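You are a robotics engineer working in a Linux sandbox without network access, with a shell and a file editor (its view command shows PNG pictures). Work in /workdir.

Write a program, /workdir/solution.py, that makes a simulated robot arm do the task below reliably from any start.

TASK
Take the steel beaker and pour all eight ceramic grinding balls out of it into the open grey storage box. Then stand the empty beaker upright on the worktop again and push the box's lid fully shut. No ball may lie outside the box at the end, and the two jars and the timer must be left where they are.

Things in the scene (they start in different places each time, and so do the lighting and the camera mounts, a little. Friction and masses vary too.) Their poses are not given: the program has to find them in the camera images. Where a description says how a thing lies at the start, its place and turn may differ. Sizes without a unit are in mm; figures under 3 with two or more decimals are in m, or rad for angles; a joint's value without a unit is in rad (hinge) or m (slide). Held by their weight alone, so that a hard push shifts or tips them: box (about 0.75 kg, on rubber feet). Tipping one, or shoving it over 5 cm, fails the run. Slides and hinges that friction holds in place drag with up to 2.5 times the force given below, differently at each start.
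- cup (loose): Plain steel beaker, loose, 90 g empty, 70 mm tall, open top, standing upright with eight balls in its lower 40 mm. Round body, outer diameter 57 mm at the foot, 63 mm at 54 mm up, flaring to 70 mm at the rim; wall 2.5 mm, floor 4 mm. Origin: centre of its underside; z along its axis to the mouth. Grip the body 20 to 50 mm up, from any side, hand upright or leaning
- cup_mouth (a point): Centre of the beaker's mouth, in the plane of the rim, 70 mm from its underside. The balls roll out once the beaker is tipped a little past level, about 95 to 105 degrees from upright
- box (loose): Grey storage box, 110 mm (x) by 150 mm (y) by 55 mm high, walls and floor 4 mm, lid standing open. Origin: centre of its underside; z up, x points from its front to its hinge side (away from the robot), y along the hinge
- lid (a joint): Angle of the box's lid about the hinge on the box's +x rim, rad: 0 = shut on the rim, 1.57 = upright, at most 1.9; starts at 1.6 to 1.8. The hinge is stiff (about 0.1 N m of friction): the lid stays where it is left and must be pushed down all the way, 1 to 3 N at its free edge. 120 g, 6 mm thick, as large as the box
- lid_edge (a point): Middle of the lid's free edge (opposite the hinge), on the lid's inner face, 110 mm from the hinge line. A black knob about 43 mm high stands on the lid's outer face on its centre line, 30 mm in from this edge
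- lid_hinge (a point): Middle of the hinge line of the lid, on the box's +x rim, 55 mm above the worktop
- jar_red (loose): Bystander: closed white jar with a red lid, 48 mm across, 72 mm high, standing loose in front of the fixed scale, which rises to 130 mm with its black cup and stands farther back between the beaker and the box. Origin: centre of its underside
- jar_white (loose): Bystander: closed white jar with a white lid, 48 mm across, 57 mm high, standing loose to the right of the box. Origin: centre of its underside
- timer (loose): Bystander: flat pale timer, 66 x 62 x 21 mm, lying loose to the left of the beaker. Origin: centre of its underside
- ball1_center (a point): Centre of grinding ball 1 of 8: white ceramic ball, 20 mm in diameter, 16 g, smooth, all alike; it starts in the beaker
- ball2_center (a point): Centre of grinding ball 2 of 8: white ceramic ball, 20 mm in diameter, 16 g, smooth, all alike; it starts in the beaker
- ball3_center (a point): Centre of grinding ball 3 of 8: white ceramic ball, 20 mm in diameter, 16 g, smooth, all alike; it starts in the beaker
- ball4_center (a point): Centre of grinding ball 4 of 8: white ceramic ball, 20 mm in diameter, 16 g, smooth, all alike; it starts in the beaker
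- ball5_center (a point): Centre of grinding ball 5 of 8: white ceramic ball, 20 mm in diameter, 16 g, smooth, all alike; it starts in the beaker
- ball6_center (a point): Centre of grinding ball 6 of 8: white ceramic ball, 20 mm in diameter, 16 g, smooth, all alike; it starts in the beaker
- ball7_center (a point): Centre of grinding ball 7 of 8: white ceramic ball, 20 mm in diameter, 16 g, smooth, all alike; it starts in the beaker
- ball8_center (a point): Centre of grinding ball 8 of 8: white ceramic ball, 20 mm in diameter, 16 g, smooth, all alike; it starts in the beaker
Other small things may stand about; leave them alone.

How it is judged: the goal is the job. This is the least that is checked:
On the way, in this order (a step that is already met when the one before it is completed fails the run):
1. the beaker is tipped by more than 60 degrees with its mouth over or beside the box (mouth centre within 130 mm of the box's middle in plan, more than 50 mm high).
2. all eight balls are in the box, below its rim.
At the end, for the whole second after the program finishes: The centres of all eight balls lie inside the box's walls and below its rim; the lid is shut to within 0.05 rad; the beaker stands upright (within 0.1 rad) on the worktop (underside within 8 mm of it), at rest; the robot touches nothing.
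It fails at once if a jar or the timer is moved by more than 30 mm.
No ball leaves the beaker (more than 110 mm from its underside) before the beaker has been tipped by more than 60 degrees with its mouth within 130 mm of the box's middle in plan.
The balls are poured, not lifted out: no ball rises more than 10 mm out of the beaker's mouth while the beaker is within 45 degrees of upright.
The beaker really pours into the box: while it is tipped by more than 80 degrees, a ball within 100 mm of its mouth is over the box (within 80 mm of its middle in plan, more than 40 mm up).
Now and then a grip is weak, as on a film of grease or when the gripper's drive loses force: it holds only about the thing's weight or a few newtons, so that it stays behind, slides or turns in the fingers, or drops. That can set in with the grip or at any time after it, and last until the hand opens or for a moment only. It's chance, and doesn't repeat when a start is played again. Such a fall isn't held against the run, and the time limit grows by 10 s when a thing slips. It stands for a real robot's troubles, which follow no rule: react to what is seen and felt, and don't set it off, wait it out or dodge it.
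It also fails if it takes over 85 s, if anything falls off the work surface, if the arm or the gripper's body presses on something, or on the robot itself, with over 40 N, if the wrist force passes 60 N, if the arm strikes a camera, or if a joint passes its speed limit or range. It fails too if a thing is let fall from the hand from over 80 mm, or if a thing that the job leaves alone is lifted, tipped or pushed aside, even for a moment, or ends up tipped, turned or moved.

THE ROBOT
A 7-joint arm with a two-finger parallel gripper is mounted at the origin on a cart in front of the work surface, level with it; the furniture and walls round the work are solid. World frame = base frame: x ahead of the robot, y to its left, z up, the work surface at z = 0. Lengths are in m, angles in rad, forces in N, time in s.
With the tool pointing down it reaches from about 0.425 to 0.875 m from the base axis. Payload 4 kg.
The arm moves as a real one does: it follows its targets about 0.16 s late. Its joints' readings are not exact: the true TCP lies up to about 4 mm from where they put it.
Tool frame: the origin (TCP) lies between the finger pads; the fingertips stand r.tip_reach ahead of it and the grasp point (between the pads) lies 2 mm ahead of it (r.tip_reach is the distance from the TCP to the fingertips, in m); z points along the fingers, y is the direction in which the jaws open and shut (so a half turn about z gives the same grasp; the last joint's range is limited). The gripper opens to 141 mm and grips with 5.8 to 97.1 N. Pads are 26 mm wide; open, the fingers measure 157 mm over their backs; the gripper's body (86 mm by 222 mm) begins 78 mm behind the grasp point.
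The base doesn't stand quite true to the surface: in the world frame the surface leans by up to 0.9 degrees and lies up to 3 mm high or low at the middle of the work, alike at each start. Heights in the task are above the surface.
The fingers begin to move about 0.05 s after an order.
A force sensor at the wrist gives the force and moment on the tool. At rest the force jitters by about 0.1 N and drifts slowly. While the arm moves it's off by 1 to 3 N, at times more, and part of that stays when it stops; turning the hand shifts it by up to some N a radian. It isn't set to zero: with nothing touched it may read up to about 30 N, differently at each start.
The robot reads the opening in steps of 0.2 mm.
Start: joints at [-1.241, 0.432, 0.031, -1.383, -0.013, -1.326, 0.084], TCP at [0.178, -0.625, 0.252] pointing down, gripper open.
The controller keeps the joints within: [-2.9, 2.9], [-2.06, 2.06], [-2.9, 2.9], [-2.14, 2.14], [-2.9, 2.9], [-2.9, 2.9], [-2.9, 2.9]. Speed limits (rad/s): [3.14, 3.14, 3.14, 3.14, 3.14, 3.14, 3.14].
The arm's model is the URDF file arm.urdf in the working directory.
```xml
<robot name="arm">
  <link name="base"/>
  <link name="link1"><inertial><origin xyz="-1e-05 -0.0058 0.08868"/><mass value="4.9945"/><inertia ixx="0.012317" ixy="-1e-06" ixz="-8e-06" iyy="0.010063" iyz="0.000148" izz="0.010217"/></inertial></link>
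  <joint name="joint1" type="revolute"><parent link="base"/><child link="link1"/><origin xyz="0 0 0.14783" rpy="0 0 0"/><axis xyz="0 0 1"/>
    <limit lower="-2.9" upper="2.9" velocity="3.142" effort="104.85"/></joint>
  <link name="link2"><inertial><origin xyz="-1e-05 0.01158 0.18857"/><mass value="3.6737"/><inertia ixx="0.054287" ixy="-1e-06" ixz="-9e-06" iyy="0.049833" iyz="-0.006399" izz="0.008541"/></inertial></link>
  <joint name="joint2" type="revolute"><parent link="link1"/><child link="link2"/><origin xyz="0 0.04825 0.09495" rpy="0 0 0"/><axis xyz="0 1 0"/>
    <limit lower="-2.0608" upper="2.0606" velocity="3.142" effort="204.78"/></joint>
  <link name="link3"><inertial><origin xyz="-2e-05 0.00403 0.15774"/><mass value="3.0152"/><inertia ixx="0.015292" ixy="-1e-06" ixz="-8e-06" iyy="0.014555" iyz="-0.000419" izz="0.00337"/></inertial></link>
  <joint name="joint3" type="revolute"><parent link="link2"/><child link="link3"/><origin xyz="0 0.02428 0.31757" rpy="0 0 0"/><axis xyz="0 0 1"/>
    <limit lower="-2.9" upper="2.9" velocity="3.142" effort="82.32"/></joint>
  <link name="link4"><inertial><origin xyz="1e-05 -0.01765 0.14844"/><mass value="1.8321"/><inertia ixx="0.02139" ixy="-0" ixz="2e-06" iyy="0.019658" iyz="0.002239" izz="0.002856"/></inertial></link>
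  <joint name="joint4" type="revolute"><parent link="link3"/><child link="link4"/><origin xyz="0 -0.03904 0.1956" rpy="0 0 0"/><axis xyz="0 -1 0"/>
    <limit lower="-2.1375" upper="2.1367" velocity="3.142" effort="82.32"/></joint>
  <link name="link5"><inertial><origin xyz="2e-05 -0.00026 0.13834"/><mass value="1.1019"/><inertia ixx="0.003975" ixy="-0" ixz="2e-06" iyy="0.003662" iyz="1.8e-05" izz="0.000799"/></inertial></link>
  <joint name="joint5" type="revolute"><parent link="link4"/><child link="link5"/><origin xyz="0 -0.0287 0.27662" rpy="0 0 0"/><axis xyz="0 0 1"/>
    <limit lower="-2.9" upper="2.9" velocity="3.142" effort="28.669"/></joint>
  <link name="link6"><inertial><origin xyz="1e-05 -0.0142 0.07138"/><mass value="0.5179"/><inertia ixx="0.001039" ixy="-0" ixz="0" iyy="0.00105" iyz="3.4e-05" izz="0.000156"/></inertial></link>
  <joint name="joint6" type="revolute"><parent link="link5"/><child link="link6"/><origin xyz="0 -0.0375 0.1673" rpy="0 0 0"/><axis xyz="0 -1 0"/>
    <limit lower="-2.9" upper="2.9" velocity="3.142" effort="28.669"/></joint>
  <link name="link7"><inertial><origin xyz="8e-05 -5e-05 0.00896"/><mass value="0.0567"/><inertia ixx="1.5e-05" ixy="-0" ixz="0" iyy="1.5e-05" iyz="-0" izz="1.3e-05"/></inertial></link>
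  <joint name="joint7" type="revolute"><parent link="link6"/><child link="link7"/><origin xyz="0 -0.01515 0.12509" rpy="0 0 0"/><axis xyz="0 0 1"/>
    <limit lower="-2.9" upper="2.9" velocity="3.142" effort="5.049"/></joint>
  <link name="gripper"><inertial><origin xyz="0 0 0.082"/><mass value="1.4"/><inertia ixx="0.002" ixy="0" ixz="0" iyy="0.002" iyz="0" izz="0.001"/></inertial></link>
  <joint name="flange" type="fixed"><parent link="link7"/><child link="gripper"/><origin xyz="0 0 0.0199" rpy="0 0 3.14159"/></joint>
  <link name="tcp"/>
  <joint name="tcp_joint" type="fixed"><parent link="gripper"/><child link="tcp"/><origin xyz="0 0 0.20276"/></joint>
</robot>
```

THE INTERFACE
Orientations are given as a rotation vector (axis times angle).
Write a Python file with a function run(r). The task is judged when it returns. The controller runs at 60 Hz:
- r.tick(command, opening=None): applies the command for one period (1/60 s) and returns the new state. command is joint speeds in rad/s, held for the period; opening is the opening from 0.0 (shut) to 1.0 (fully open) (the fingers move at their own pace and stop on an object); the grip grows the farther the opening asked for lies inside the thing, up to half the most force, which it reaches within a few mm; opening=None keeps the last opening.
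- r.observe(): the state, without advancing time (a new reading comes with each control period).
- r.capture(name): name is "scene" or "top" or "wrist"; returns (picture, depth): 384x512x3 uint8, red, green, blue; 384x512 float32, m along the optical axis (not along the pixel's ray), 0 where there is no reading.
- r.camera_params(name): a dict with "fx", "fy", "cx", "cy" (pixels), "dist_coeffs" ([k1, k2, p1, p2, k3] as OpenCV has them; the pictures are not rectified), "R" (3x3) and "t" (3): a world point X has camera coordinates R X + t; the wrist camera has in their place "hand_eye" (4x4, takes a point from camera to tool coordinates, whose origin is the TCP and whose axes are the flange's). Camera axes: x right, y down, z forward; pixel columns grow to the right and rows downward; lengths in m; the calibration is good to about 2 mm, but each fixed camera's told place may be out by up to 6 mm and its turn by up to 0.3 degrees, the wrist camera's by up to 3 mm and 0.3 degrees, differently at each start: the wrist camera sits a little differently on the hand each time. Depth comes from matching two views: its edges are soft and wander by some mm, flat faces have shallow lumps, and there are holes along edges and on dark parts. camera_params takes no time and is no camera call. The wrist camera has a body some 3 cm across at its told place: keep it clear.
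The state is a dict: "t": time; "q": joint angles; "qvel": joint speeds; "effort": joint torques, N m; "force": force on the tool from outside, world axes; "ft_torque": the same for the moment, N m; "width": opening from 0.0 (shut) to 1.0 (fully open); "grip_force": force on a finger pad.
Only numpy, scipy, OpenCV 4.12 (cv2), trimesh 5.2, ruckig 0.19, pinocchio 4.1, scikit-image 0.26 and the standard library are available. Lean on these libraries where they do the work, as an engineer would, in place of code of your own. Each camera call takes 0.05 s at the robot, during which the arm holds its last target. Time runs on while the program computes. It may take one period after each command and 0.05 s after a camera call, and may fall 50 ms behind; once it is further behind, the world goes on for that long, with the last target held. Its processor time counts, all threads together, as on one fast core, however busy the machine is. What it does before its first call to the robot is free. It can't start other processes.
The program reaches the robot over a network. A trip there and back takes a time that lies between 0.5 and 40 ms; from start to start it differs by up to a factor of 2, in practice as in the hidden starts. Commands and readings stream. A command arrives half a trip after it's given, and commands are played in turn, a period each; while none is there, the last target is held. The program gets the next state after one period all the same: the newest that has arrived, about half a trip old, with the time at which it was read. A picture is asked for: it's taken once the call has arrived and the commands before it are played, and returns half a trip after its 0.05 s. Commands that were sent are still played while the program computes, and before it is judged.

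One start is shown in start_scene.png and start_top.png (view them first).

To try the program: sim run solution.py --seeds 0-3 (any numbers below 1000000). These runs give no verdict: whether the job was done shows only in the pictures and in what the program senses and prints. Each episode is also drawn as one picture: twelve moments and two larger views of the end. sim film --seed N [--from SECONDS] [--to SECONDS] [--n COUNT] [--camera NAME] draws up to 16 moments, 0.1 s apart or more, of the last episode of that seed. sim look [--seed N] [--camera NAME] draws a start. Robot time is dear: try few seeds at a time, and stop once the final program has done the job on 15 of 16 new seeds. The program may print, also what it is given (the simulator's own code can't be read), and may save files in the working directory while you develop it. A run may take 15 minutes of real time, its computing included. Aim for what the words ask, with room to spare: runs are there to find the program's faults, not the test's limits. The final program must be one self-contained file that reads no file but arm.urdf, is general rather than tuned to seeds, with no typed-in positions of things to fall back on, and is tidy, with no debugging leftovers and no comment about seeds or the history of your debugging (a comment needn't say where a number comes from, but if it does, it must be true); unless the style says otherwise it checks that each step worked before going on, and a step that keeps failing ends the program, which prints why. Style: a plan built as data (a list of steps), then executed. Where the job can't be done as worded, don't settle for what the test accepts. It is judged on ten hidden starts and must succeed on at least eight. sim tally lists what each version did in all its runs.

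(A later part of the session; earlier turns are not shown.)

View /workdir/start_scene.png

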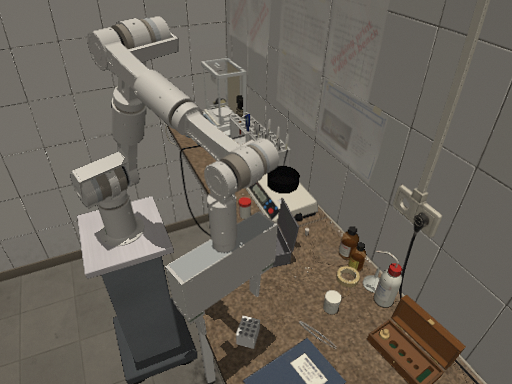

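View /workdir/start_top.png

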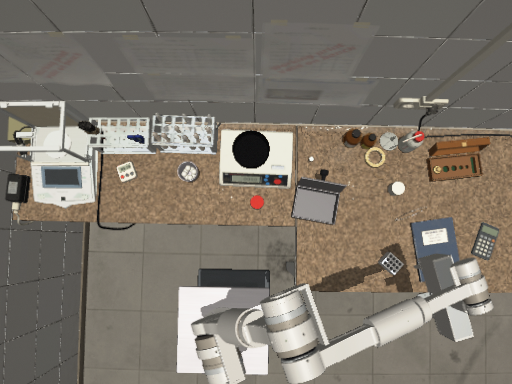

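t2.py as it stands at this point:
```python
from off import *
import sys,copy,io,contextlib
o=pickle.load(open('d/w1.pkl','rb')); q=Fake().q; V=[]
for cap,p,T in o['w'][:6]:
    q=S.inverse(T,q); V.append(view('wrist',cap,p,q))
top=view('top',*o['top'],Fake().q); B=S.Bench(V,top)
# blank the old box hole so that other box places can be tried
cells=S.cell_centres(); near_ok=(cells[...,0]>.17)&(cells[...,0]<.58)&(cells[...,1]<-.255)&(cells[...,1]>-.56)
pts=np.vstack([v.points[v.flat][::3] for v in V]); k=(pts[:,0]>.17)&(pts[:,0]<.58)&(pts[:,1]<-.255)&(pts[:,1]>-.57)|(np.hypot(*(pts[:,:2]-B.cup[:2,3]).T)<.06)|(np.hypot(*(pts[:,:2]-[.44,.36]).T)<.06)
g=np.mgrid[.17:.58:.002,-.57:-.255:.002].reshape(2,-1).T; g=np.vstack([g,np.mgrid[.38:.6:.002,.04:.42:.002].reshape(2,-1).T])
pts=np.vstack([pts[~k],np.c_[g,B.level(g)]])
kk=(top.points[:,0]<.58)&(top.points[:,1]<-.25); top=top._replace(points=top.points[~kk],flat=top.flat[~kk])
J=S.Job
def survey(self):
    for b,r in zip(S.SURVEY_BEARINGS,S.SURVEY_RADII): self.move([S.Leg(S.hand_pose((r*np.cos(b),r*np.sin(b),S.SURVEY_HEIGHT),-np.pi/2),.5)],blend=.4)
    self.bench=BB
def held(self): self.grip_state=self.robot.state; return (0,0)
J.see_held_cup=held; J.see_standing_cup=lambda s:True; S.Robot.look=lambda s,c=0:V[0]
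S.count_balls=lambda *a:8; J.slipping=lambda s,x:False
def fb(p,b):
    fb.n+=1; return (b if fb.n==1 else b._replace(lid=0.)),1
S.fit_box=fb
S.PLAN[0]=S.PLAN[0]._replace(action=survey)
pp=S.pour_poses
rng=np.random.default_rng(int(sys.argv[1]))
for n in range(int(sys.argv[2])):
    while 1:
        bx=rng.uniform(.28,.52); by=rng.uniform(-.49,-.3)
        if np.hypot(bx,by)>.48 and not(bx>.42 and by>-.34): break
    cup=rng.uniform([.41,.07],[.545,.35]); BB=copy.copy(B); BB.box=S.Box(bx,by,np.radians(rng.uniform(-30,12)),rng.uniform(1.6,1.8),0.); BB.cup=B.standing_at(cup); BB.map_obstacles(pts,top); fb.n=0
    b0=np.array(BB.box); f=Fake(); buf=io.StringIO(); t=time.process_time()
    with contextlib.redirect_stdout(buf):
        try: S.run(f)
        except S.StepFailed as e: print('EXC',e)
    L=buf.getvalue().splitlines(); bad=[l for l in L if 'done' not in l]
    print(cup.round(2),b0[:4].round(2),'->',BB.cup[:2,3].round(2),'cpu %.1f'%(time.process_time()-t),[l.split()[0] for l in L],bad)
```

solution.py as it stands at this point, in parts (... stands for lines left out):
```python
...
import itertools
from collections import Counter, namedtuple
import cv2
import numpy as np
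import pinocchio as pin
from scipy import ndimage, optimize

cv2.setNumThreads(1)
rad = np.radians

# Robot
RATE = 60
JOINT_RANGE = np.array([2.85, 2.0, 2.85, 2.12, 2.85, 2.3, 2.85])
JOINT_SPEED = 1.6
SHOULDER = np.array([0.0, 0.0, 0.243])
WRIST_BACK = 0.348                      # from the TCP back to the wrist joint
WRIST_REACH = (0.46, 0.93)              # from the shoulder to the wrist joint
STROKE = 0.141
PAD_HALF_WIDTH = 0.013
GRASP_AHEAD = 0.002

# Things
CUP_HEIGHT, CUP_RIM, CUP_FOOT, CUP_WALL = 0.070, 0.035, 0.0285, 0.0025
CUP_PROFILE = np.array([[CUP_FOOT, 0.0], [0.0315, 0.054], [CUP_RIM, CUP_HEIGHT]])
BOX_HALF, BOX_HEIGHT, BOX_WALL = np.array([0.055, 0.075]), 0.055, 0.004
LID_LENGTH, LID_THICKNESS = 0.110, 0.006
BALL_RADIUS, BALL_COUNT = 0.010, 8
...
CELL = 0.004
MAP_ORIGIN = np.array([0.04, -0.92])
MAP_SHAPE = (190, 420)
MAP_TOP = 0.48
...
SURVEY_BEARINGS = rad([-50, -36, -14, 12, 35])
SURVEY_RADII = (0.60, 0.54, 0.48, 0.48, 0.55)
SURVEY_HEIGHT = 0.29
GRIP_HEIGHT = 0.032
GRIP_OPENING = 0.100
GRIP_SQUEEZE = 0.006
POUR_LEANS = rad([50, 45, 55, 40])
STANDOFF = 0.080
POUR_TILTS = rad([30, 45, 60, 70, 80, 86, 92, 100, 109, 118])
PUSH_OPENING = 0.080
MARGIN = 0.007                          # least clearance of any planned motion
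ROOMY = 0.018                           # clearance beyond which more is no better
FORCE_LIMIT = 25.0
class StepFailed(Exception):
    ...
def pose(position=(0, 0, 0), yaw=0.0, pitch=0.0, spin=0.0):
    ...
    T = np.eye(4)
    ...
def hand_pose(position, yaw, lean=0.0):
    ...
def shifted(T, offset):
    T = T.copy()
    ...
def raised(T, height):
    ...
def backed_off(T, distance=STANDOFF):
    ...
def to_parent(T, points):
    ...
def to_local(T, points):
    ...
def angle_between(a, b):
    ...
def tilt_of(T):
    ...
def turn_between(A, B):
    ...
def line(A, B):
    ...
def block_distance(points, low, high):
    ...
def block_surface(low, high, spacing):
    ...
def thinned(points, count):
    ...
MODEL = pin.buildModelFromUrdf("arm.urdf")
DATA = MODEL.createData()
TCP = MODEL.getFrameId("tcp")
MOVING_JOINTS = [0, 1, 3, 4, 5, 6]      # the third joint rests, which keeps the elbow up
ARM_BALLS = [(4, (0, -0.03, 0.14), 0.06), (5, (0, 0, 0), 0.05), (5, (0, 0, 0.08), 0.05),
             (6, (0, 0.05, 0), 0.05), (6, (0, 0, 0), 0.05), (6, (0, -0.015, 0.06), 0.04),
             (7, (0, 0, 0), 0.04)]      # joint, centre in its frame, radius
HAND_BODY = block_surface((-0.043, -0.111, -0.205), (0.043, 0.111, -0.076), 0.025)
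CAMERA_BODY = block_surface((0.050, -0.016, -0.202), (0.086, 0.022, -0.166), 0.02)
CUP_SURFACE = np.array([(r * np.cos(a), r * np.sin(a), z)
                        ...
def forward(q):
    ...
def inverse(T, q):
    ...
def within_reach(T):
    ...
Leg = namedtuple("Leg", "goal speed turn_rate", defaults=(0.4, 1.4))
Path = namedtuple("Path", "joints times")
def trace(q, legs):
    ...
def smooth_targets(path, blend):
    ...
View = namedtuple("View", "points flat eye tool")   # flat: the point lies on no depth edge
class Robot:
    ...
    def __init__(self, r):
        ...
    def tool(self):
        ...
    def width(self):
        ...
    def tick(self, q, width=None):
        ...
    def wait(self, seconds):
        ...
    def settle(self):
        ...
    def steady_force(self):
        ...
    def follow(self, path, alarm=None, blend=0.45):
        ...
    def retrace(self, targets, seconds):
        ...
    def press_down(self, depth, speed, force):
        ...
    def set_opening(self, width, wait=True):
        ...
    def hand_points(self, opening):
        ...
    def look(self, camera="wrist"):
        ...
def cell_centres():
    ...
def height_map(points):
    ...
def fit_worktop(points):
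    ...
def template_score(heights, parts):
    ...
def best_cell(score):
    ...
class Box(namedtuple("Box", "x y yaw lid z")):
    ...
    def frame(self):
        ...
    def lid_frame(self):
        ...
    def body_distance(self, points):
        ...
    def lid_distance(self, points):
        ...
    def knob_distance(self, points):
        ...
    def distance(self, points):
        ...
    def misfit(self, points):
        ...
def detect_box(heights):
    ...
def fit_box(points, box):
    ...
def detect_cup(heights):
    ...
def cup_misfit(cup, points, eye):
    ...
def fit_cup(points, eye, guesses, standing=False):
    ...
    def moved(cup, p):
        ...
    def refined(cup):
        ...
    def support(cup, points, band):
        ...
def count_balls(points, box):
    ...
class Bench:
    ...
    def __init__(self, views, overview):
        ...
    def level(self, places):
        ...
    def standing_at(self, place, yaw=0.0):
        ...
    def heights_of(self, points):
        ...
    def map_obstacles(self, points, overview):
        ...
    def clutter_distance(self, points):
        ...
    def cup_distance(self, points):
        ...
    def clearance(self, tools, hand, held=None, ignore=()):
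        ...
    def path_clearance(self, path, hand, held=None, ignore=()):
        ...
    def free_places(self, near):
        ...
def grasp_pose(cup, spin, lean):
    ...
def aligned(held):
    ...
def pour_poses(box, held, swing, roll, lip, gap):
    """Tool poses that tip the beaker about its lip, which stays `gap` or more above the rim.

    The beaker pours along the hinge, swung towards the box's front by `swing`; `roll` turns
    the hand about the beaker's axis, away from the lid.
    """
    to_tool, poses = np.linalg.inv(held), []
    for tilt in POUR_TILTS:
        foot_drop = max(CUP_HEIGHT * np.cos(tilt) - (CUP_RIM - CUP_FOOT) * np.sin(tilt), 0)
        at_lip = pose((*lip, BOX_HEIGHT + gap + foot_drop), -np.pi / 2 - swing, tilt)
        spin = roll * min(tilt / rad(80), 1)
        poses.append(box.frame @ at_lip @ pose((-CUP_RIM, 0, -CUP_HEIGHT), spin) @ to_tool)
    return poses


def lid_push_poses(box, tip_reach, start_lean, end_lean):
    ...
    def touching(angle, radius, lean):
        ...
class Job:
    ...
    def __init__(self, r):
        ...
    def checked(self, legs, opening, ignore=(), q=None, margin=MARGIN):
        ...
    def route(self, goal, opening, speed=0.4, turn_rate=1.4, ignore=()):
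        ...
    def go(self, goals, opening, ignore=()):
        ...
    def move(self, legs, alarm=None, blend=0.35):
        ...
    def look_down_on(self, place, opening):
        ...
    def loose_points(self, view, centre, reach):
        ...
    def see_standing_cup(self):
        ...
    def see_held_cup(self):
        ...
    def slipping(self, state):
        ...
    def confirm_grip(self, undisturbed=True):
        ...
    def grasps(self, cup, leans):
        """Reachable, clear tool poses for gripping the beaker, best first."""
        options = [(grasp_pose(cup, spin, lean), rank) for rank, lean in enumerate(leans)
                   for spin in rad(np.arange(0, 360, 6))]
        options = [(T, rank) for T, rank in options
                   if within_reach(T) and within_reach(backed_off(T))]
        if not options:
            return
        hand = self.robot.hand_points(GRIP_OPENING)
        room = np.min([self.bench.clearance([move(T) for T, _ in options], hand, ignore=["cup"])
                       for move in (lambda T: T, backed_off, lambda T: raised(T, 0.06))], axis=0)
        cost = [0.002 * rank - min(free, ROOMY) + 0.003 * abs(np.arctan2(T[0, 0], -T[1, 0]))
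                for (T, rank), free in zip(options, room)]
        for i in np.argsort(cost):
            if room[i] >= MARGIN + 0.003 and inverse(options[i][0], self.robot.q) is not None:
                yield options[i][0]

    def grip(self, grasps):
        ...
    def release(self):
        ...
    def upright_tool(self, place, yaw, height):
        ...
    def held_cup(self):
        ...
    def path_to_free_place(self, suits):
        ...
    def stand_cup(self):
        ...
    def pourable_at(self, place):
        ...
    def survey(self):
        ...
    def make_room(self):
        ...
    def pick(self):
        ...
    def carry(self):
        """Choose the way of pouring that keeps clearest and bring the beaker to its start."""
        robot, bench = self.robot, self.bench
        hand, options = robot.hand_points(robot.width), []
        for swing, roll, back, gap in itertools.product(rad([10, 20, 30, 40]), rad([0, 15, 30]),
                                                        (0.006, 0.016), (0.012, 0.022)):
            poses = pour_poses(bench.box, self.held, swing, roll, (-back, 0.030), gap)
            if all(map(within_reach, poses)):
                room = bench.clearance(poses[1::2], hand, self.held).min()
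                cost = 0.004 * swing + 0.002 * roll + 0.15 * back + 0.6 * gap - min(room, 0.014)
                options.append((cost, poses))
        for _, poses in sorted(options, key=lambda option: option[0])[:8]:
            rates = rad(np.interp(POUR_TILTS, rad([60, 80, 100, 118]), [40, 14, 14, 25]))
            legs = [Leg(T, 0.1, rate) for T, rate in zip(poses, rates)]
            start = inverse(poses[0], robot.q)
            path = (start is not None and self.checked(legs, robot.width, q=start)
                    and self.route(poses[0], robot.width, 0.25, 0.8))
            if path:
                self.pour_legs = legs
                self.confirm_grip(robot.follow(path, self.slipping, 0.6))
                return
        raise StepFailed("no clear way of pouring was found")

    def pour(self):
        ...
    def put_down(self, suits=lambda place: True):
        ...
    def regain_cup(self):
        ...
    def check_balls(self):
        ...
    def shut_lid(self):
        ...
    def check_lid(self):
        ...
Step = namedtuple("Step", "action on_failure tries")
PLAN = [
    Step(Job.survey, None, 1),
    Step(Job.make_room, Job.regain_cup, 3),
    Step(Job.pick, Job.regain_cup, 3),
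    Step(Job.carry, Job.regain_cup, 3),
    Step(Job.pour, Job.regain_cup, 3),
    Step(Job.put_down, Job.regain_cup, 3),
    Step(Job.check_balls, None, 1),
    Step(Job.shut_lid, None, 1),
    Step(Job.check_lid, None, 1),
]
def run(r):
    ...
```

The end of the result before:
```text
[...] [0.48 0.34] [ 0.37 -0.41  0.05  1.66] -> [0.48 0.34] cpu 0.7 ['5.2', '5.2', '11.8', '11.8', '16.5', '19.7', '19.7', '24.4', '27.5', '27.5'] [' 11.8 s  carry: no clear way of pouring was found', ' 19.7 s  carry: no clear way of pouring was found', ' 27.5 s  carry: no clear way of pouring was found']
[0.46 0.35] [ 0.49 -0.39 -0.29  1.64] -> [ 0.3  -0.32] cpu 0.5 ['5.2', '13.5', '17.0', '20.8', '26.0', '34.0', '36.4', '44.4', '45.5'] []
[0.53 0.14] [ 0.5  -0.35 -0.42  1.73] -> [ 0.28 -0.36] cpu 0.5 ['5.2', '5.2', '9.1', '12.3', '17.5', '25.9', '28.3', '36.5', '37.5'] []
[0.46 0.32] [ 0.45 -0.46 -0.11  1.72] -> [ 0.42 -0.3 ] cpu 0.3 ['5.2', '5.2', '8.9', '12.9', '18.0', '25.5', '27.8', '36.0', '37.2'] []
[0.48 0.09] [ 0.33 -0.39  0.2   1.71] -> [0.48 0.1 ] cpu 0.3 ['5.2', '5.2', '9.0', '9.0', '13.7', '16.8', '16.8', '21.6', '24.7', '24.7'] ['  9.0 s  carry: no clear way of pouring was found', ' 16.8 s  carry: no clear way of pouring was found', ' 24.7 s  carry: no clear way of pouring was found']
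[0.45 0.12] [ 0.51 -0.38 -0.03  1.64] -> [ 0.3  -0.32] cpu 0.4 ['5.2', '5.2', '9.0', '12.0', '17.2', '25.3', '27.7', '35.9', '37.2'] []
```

```bash
cd /workdir; export OPENBLAS_NUM_THREADS=1; sed '/^rng=/,$d' t2.py > t3.py; cat >> t3.py <<'E'
j=J(Fake()); j.bench=BB=copy.copy(B); BB.cup=B.standing_at(np.array([.48,.33])); BB.map_obstacles(pts,top); survey(j)
hand=j.robot.hand_points(.1)
for sp in range(-110,-20,10):
    T=S.grasp_pose(BB.cup,np.radians(sp),np.radians(50)); q=S.inverse(T,j.robot.q)
    print(sp,S.within_reach(T),S.within_reach(S.backed_off(T)),BB.clearance([T,S.backed_off(T),S.raised(T,.06)],hand,ignore=['cup']),q)
    P=S.to_parent(S.backed_off(T),hand); print('   ',P[BB.clutter_distance(P).argmin()])
held=S.aligned(np.linalg.inv(S.grasp_pose(np.eye(4),0,np.radians(50))))
hand=j.robot.hand_points(.062)
BB.box=S.Box(.39,-.31,-.07,1.6,0)
for sw in (0,10,20,30,40,50):
  for ro in (0,15,30,45):
    P=S.pour_poses(BB.box,held,np.radians(sw),np.radians(ro),(-.01,.03),.012)
    print(sw,ro,(BB.clearance(P,hand,held)*1000).round(0),np.array([np.linalg.norm(S.backed_off(T,.348)[:3,3]-S.SHOULDER) for T in P[:3]]))
import itertools
for q4 in (-2.12,-2.14):
    q=np.array([0,.3,.03,q4,0,-1,0]); print(np.linalg.norm(S.backed_off(S.forward(q),.348)[:3,3]-S.SHOULDER))
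E
python t3.py
```

```text
-110 True True [0.     0.0002 0.0199] [ 0.8346  1.0381  0.031  -1.1503 -0.3069 -1.7868  2.8493]
    [0.6408 0.4472 0.1139]
-100 True True [0.     0.     0.0176] [ 0.8844  0.9992  0.031  -1.2453 -0.394  -1.7031  2.7731]
    [0.5937 0.4776 0.1139]
-90 True True [0.     0.     0.0098] [ 0.9316  0.9552  0.031  -1.3519 -0.4806 -1.6086  2.7105]
    [0.591  0.4787 0.1001]
-80 True True [0.     0.0039 0.0037] [ 0.9755  0.9072  0.031  -1.4675 -0.5695 -1.506   2.6618]
    [0.5683 0.4685 0.133 ]
-70 True True [0.     0.0225 0.0224] [ 1.0148  0.8567  0.031  -1.5899 -0.6646 -1.3979  2.6276]
    [0.5335 0.5077 0.1001]
-60 True True [0.     0.0314 0.0352] [ 1.0479  0.8049  0.031  -1.7168 -0.7709 -1.287   2.6093]
    [0.5018 0.5143 0.1001]
-50 True True [0.     0.0394 0.0408] [ 1.0725  0.7528  0.031  -1.8465 -0.8945 -1.176   2.6084]
    [0.4695 0.5152 0.1001]
-40 True True [0.     0.0447 0.0481] [ 1.085   0.7014  0.031  -1.9767 -1.0435 -1.0686  2.6279]
    [0.4647 0.4211 0.0735]
-30 True True [0.0011 0.0499 0.0556] [ 1.0804  0.6523  0.031  -2.1044 -1.2282 -0.9696  2.6708]
    [0.4577 0.4122 0.0652]
0 0 [12. 15. 14.  6. -6. -8. -6. -6.  0.  5.] [0.4532 0.4856 0.5227]
0 15 [12. 15. 21. 16.  3.  1.  1. -3. -3. -2.] [0.4301 0.4535 0.4833]
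0 30 [12. 15. 20. 18. 11.  9. 11.  9.  6.  4.] [0.4074 0.423  0.4471]
0 45 [12. 15. 21. 13.  5.  3.  7. 12. 12. 12.] [0.3856 0.3951 0.4166]
10 0 [12. 15. 15.  7. -1. -3. -2. -2. -2. -0.] [0.4798 0.4979 0.5213]
10 15 [12. 14. 16. 16.  3.  1.  2.  4.  4.  5.] [0.4557 0.4631 0.4772]
10 30 [12. 15. 14. 15. 11.  9. 12. 11.  3.  6.] [0.4315 0.4288 0.4349]
10 45 [12. 14. 14. 13.  5.  3.  7. 12. 12. 12.] [0.4076 0.3961 0.3968]
20 0 [ 6.  6.  6.  0. -2. -0. -3. -3.  1.  3.] [0.5069 0.5107 0.5197]
20 15 [ 7.  7.  8.  7.  8.  6.  2. -2. -0.  4.] [0.4826 0.4745 0.4724]
20 30 [ 6.  7.  7.  8. 10.  9. 12. 12. 12. 12.] [0.4579 0.4379 0.4253]
20 45 [ 8.  6.  8. 10.  5.  3.  7. 12. 12. 12.] [0.4329 0.4017 0.3808]
30 0 [-2. -2. -2. -1.  0. -2. -1. -1. -2. -1.] [0.5335 0.5237 0.5181]
30 15 [-2. -3. -3. -2.  1.  2.  5.  9. 12. 12.] [0.5097 0.4873 0.469 ]
30 30 [-1. -2. -1. -1.  4.  6.  8. 11. 12. 12.] [0.4853 0.4498 0.4188]
30 45 [-2. -1.  1.  3.  5.  3.  7. 11. 12. 12.] [0.4603 0.4117 0.3696]
40 0 [-2. -2. -2. -3. -3. -3. -0.  1.  7. 12.] [0.559  0.5365 0.5164]
40 15 [-3. -1. -2. -2. -3. -2.  0.  4.  9. 12.] [0.5364 0.501  0.4671]
40 30 [-3. -2. -2. -3. -3. -2.  1.  4.  9. 12.] [0.5129 0.4638 0.4158]
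40 45 [-2. -2. -2. -1. -3. -2.  0.  4.  9. 12.] [0.4886 0.4254 0.3638]
50 0 [-3. -3. -3. -3. -2. -3. -3. -0.  5. 11.] [0.5828 0.5487 0.5148]
50 15 [-3. -3. -3. -3. -3. -2. -3. -0.  5. 11.] [0.5619 0.5151 0.467 ]
50 30 [-3. -3. -3. -3. -2. -3. -2. -0.  5. 11.] [0.5399 0.4795 0.4163]
50 45 [-3. -3. -3. -3. -2. -3. -3. -0.  5. 11.] [0.5169 0.4421 0.364 ]
0.4760133251065766
0.46781053352346574
```

```bash
cd /workdir; export OPENBLAS_NUM_THREADS=1; python - <<'E'
s=open('solution.py').read()
s=s.replace("WRIST_REACH = (0.46, 0.93) ","WRIST_REACH = (0.475, 0.93)").replace("2.85, 2.12, 2.85","2.85, 2.125, 2.85")
s=s.replace("        spin = roll * min(tilt / rad(80), 1)\n","        spin = np.interp(tilt, rad([60, 86]), [0, roll])\n")
s=s.replace('''itertools.product(rad([10, 20, 30, 40]), rad([0, 15, 30]),
                                                        (0.006, 0.016), (0.012, 0.022)):
            poses = pour_poses(bench.box, self.held, swing, roll, (-back, 0.030), gap)
            if all(map(within_reach, poses)):
''','''itertools.product(rad([5, 12, 20, 30]), rad([15, 25, 35]),
                                                        (0.006, 0.012, 0.018), (0.012, 0.022)):
            poses = pour_poses(bench.box, self.held, swing, roll, (-back, 0.025), gap)
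            if not within_reach(backed_off(poses[0], 0.0)):
                poses = poses[1:]
            if all(map(within_reach, poses)):
'''.replace("backed_off(poses[0], 0.0)","poses[0]"))
s=s.replace("bench.clearance(poses[1::2], hand","bench.clearance(poses, hand")
s=s.replace("zip(poses, rates)]","zip(poses, rates[-len(poses):])]")
s=s.replace('''        options = [(T, rank) for T, rank in options
                   if within_reach(T)''','''        options = [(T, rank) for T, rank in options
                   if T[1, 0] < 0.3 * T[0, 0] and within_reach(T)''')
open('solution.py','w').write(s)
E
sed -i 's/\[.44,.36\]).T)<.06/[.46,.36]).T)<.07/' t2.py
sed -i 's/^pp=S.pour_poses/_m=J.pour\ndef pour(s):\n    c=[S.to_local(s.bench.box.frame,S.to_parent(l.goal@s.held,np.array([0,0,.07]))) for l in s.pour_legs]; info[:]=[len(c),(c[-3]*1000).round(),round(1000*s.bench.clearance([l.goal for l in s.pour_legs],s.robot.hand_points(.063),s.held).min())]; _m(s)\nS.PLAN[4]=S.PLAN[4]._replace(action=pour); info=[]/; s/,bad)$/,bad[:1],info)/' t2.py; python t2.py 0 50
```

```text
[0.42 0.07] [ 0.43 -0.44  0.07  1.78] -> [ 0.22 -0.34] cpu 0.6 ['5.2', '5.2', '9.0', '12.0', '17.6', '25.7', '28.2', '36.7', '38.1'] [] [10, array([ -7.,  19., 101.]), 11]
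[0.48 0.33] [ 0.43 -0.35  0.07  1.6 ] -> [ 0.24 -0.34] cpu 0.5 ['5.2', '5.2', '9.2', '13.2', '19.3', '27.7', '30.1', '38.3', '39.6'] [] [10, array([-19.,  19., 111.]), 11]
[0.51 0.12] [ 0.49 -0.48  0.11  1.71] -> [ 0.42 -0.34] cpu 0.5 ['5.2', '5.2', '9.0', '12.7', '18.4', '25.8', '28.1', '36.5', '37.9'] [] [10, array([-14.,  19., 101.]), 11]
[0.41 0.1 ] [ 0.35 -0.41 -0.03  1.73] -> [ 0.5  -0.36] cpu 0.4 ['5.2', '5.2', '9.0', '12.4', '18.0', '26.4', '28.8', '37.2', '38.5'] [] [10, array([-14.,  19., 101.]), 11]
[0.54 0.34] [ 0.43 -0.42 -0.02  1.73] -> [ 0.24 -0.32] cpu 0.5 ['5.2', '14.5', '18.5', '22.9', '29.0', '37.4', '39.8', '48.2', '49.5'] [] [10, array([ -7.,  19., 111.]), 13]
[0.43 0.27] [ 0.45 -0.42 -0.14  1.66] -> [ 0.24 -0.34] cpu 0.4 ['5.2', '5.2', '9.0', '12.6', '18.3', '26.4', '28.9', '37.1', '38.3'] [] [10, array([-14.,  19., 101.]), 10]
[0.54 0.17] [ 0.4  -0.32 -0.1   1.66] -> [0.44 0.06] cpu 0.4 ['5.2', '5.2', '9.1', '12.2', '17.9', '26.4', '28.9', '37.1', '38.3'] [] [9, array([-19.,  19., 101.]), 6]
[0.46 0.32] [ 0.42 -0.43 -0.36  1.72] -> [ 0.24 -0.34] cpu 0.4 ['5.2', '5.2', '8.9', '12.8', '18.4', '26.6', '29.2', '37.4', '38.4'] [] [10, array([-14.,  19., 101.]), 11]
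[0.53 0.09] [ 0.47 -0.44 -0.28  1.63] -> [0.53 0.09] cpu 0.2 ['5.2', '5.2', '6.5', '7.7'] ['  5.2 s  make_room: no clear path was found'] [10, array([-14.,  19., 101.]), 11]
[0.44 0.08] [ 0.39 -0.34 -0.23  1.64] -> [0.44 0.06] cpu 0.5 ['5.2', '5.2', '9.0', '11.7', '17.4', '25.9', '28.5', '36.6', '37.7'] [] [10, array([-19.,  19., 111.]), 12]
[0.45 0.26] [ 0.3  -0.38 -0.38  1.79] -> [ 0.46 -0.36] cpu 0.6 ['5.2', '5.2', '9.0', '13.1', '18.3', '26.8', '29.2', '37.5', '38.6'] [] [9, array([-19.,  19., 101.]), 11]
[0.49 0.33] [ 0.37 -0.47 -0.2   1.79] -> [ 0.4  -0.32] cpu 0.5 ['5.2', '5.2', '8.9', '13.1', '18.8', '26.1', '28.4', '36.7', '37.9'] [] [10, array([ -8.,  19., 111.]), 11]
[0.49 0.35] [ 0.4  -0.41  0.17  1.69] -> [ 0.22 -0.44] cpu 0.5 ['5.2', '5.2', '9.3', '14.0', '20.1', '28.4', '30.7', '39.2', '40.6'] [] [10, array([ -7.,  19., 111.]), 13]
[0.48 0.29] [ 0.46 -0.4  -0.22  1.75] -> [ 0.26 -0.36] cpu 0.4 ['5.2', '5.2', '9.0', '12.6', '18.3', '26.6', '29.2', '37.4', '38.5'] [] [10, array([-13.,  19., 101.]), 11]
[0.52 0.33] [ 0.4  -0.45 -0.33  1.71] -> [ 0.42 -0.3 ] cpu 0.5 ['5.2', '13.6', '17.4', '21.8', '27.8', '35.3', '37.6', '45.7', '46.8'] [] [10, array([ -7.,  19., 111.]), 13]
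[0.42 0.27] [ 0.39 -0.31 -0.07  1.61] -> [0.44 0.06] cpu 0.5 ['5.2', '5.2', '9.0', '12.6', '18.3', '27.0', '29.5', '37.7', '38.9'] [] [9, array([-19.,  19., 101.]), 6]
[0.51 0.21] [ 0.45 -0.49  0.16  1.61] -> [ 0.44 -0.34] cpu 0.4 ['5.2', '5.2', '9.0', '12.9', '18.5', '26.0', '28.3', '36.6', '38.0'] [] [10, array([-20.,  19., 101.]), 11]
[0.46 0.19] [ 0.48 -0.48  0.18  1.71] -> [ 0.42 -0.34] cpu 0.4 ['5.2', '5.2', '9.0', '12.5', '18.2', '25.8', '28.1', '36.5', '38.0'] [] [10, array([-13.,  19., 101.]), 11]
[0.53 0.13] [ 0.34 -0.44 -0.43  1.66] -> [ 0.46 -0.34] cpu 0.4 ['5.2', '5.2', '9.1', '12.4', '18.0', '26.2', '28.7', '36.7', '37.7'] [] [10, array([-14.,  19., 101.]), 9]
[0.52 0.23] [ 0.42 -0.38 -0.31  1.68] -> [ 0.22 -0.4 ] cpu 0.6 ['5.2', '5.2', '9.0', '12.3', '18.0', '24.4', '27.1', '35.2', '36.3'] [] [10, array([-14.,  19., 101.]), 11]
[0.54 0.17] [ 0.48 -0.37 -0.12  1.72] -> [ 0.26 -0.32] cpu 0.5 ['5.2', '5.2', '9.1', '12.3', '18.0', '26.1', '28.5', '36.8', '38.0'] [] [10, array([-13.,  19., 101.]), 11]
[0.46 0.32] [ 0.48 -0.46 -0.49  1.76] -> [ 0.42 -0.3 ] cpu 0.4 ['5.2', '5.2', '8.9', '12.9', '18.9', '26.5', '28.7', '37.0', '37.9'] [] [10, array([-13.,  19., 111.]), 14]
[0.41 0.17] [ 0.38 -0.33 -0.47  1.73] -> [0.44 0.18] cpu 0.6 ['5.2', '5.2', '9.0', '9.0', '13.8', '16.9', '16.9', '21.7', '24.8', '24.8'] ['  9.0 s  carry: no clear way of pouring was found'] [10, array([-13.,  19., 111.]), 14]
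[0.54 0.11] [ 0.35 -0.36  0.11  1.61] -> [0.44 0.06] cpu 0.5 ['5.2', '14.3', '18.7', '22.2', '27.5', '36.4', '39.1', '47.4', '48.8'] [] [9, array([-14.,  19., 101.]), 7]
[0.48 0.34] [ 0.37 -0.41  0.05  1.66] -> [ 0.52 -0.34] cpu 0.8 ['5.2', '5.2', '9.2', '13.9', '20.0', '28.6', '30.9', '39.2', '40.5'] [] [10, array([-20.,  19., 111.]), 14]
[0.46 0.35] [ 0.49 -0.39 -0.29  1.64] -> [ 0.32 -0.38] cpu 0.5 ['5.2', '5.2', '9.2', '13.4', '19.5', '28.0', '30.5', '38.5', '39.6'] [] [10, array([-13.,  19., 111.]), 12]
[0.53 0.14] [ 0.5  -0.35 -0.42  1.73] -> [ 0.28 -0.34] cpu 0.4 ['5.2', '5.2', '9.1', '12.3', '17.9', '26.3', '28.8', '37.0', '38.0'] [] [10, array([-13.,  19., 101.]), 11]
[0.46 0.32] [ 0.45 -0.46 -0.11  1.72] -> [ 0.42 -0.3 ] cpu 0.4 ['5.2', '5.2', '8.9', '13.0', '19.1', '26.6', '28.9', '37.1', '38.4'] [] [10, array([ -7.,  19., 111.]), 13]
[0.48 0.09] [ 0.33 -0.39  0.2   1.71] -> [ 0.5  -0.36] cpu 1.9 ['5.2', '5.2', '9.0', '12.5', '17.8', '26.1', '28.5', '37.0', '38.5'] [] [9, array([-14.,  19., 101.]), 11]
[0.45 0.12] [ 0.51 -0.38 -0.03  1.64] -> [ 0.3  -0.32] cpu 0.4 ['5.2', '5.2', '9.0', '11.9', '17.5', '25.6', '28.0', '36.2', '37.5'] [] [10, array([-14.,  19., 101.]), 9]
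[0.54 0.09] [ 0.42 -0.38 -0.16  1.75] -> [0.54 0.09] cpu 0.1 ['5.2', '5.2', '6.5', '7.7'] ['  5.2 s  make_room: no clear path was found'] [10, array([-14.,  19., 101.]), 9]
[0.42 0.27] [ 0.32 -0.42 -0.46  1.68] -> [ 0.48 -0.36] cpu 0.4 ['5.2', '5.2', '9.0', '12.7', '18.3', '26.7', '29.1', '37.2', '38.2'] [] [10, array([-19.,  19., 101.]), 11]
[0.53 0.28] [ 0.49 -0.4   0.15  1.63] -> [ 0.28 -0.38] cpu 0.5 ['5.2', '5.2', '9.2', '13.2', '18.9', '27.2', '29.6', '37.9', '39.3'] [] [10, array([-20.,  19., 101.]), 11]
[0.53 0.25] [ 0.3  -0.48 -0.16  1.63] -> [ 0.36 -0.34] cpu 0.4 ['5.2', '5.2', '9.0', '13.6', '19.2', '27.0', '29.6', '37.7', '38.9'] [] [10, array([-14.,  19., 101.]), 8]
[0.51 0.2 ] [ 0.44 -0.43 -0.15  1.76] -> [ 0.24 -0.34] cpu 0.4 ['5.2', '5.2', '9.0', '12.4', '18.0', '24.3', '26.8', '35.1', '36.3'] [] [10, array([-13.,  19., 101.]), 11]
[0.44 0.3 ] [ 0.3  -0.38 -0.17  1.8 ] -> [ 0.48 -0.36] cpu 3.0 ['5.2', '5.2', '9.0', '13.2', '18.5', '26.8', '29.3', '37.7', '38.9'] [] [9, array([ -7.,  19., 101.]), 11]
[0.52 0.24] [ 0.47 -0.4  -0.04  1.78] -> [ 0.26 -0.32] cpu 0.5 ['5.2', '5.2', '9.0', '12.4', '18.1', '24.4', '26.9', '35.3', '36.5'] [] [10, array([ -7.,  19., 101.]), 11]
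[0.54 0.29] [ 0.37 -0.43 -0.17  1.68] -> [ 0.52 -0.38] cpu 0.4 ['5.2', '5.2', '9.3', '13.7', '19.4', '27.8', '30.2', '38.4', '39.6'] [] [10, array([-14.,  19., 101.]), 11]
[0.51 0.29] [ 0.49 -0.47  0.06  1.66] -> [ 0.4  -0.32] cpu 0.3 ['5.2', '5.2', '9.2', '13.5', '19.2', '26.6', '28.9', '37.2', '38.6'] [] [10, array([-14.,  19., 101.]), 10]
[0.46 0.19] [ 0.47 -0.45 -0.13  1.62] -> [ 0.36 -0.32] cpu 0.4 ['5.2', '5.2', '9.0', '12.4', '18.0', '25.6', '27.9', '36.0', '37.2'] [] [10, array([-20.,  19., 101.]), 11]
[0.51 0.31] [ 0.38 -0.49 -0.42  1.74] -> [ 0.46 -0.36] cpu 0.5 ['5.2', '5.2', '9.3', '14.0', '19.7', '27.1', '29.4', '37.7', '38.7'] [] [10, array([-14.,  19., 101.]), 11]
[0.54 0.34] [ 0.48 -0.41 -0.15  1.75] -> [ 0.3  -0.32] cpu 0.6 ['5.2', '14.5', '18.4', '22.8', '28.9', '37.3', '39.8', '48.1', '49.3'] [] [10, array([-13.,  19., 111.]), 14]
[0.53 0.27] [ 0.5  -0.4  -0.31  1.75] -> [ 0.3  -0.36] cpu 0.4 ['5.2', '5.2', '9.1', '13.0', '18.6', '25.0', '27.5', '35.8', '36.9'] [] [10, array([-13.,  19., 101.]), 11]
[0.46 0.09] [ 0.42 -0.47 -0.17  1.69] -> [ 0.4  -0.32] cpu 0.4 ['5.2', '5.2', '9.0', '12.1', '17.8', '25.1', '27.5', '35.7', '36.8'] [] [10, array([-14.,  19., 101.]), 11]
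[0.43 0.33] [ 0.38 -0.38 -0.02  1.76] -> [ 0.2  -0.36] cpu 0.5 ['5.2', '5.2', '8.9', '12.8', '18.5', '26.8', '29.4', '37.8', '39.0'] [] [10, array([-14.,  19., 101.]), 11]
[0.42 0.27] [ 0.5  -0.38 -0.11  1.77] -> [ 0.28 -0.32] cpu 0.5 ['5.2', '5.2', '9.0', '12.4', '18.1', '26.2', '28.6', '36.9', '38.2'] [] [10, array([ -7.,  19., 101.]), 11]
[0.54 0.17] [ 0.41 -0.34 -0.4   1.68] -> [0.54 0.18] cpu 0.7 ['5.2', '5.2', '9.1', '9.1', '13.9', '17.1', '17.1', '21.9', '25.0', '25.0'] ['  9.1 s  carry: no clear way of pouring was found'] [10, array([ -7.,  19., 101.]), 11]
[0.49 0.11] [ 0.46 -0.41  0.01  1.66] -> [ 0.26 -0.34] cpu 0.4 ['5.2', '5.2', '9.0', '11.9', '17.5', '25.9', '28.4', '36.6', '38.0'] [] [10, array([-14.,  19., 101.]), 9]
[0.53 0.09] [ 0.42 -0.4  -0.01  1.67] -> [0.44 0.06] cpu 0.5 ['5.2', '5.2', '9.1', '12.4', '18.1', '26.7', '29.3', '37.6', '38.9'] [] [10, array([-14.,  19., 101.]), 10]
[0.46 0.16] [ 0.32 -0.36  0.17  1.64] -> [0.46 0.16] cpu 7.3 ['5.2', '5.2', '9.0', '9.0', '13.7', '16.8', '16.8', '21.6', '24.7', '24.7'] ['  9.0 s  carry: no clear way of pouring was found'] [10, array([-14.,  19., 101.]), 10]
```

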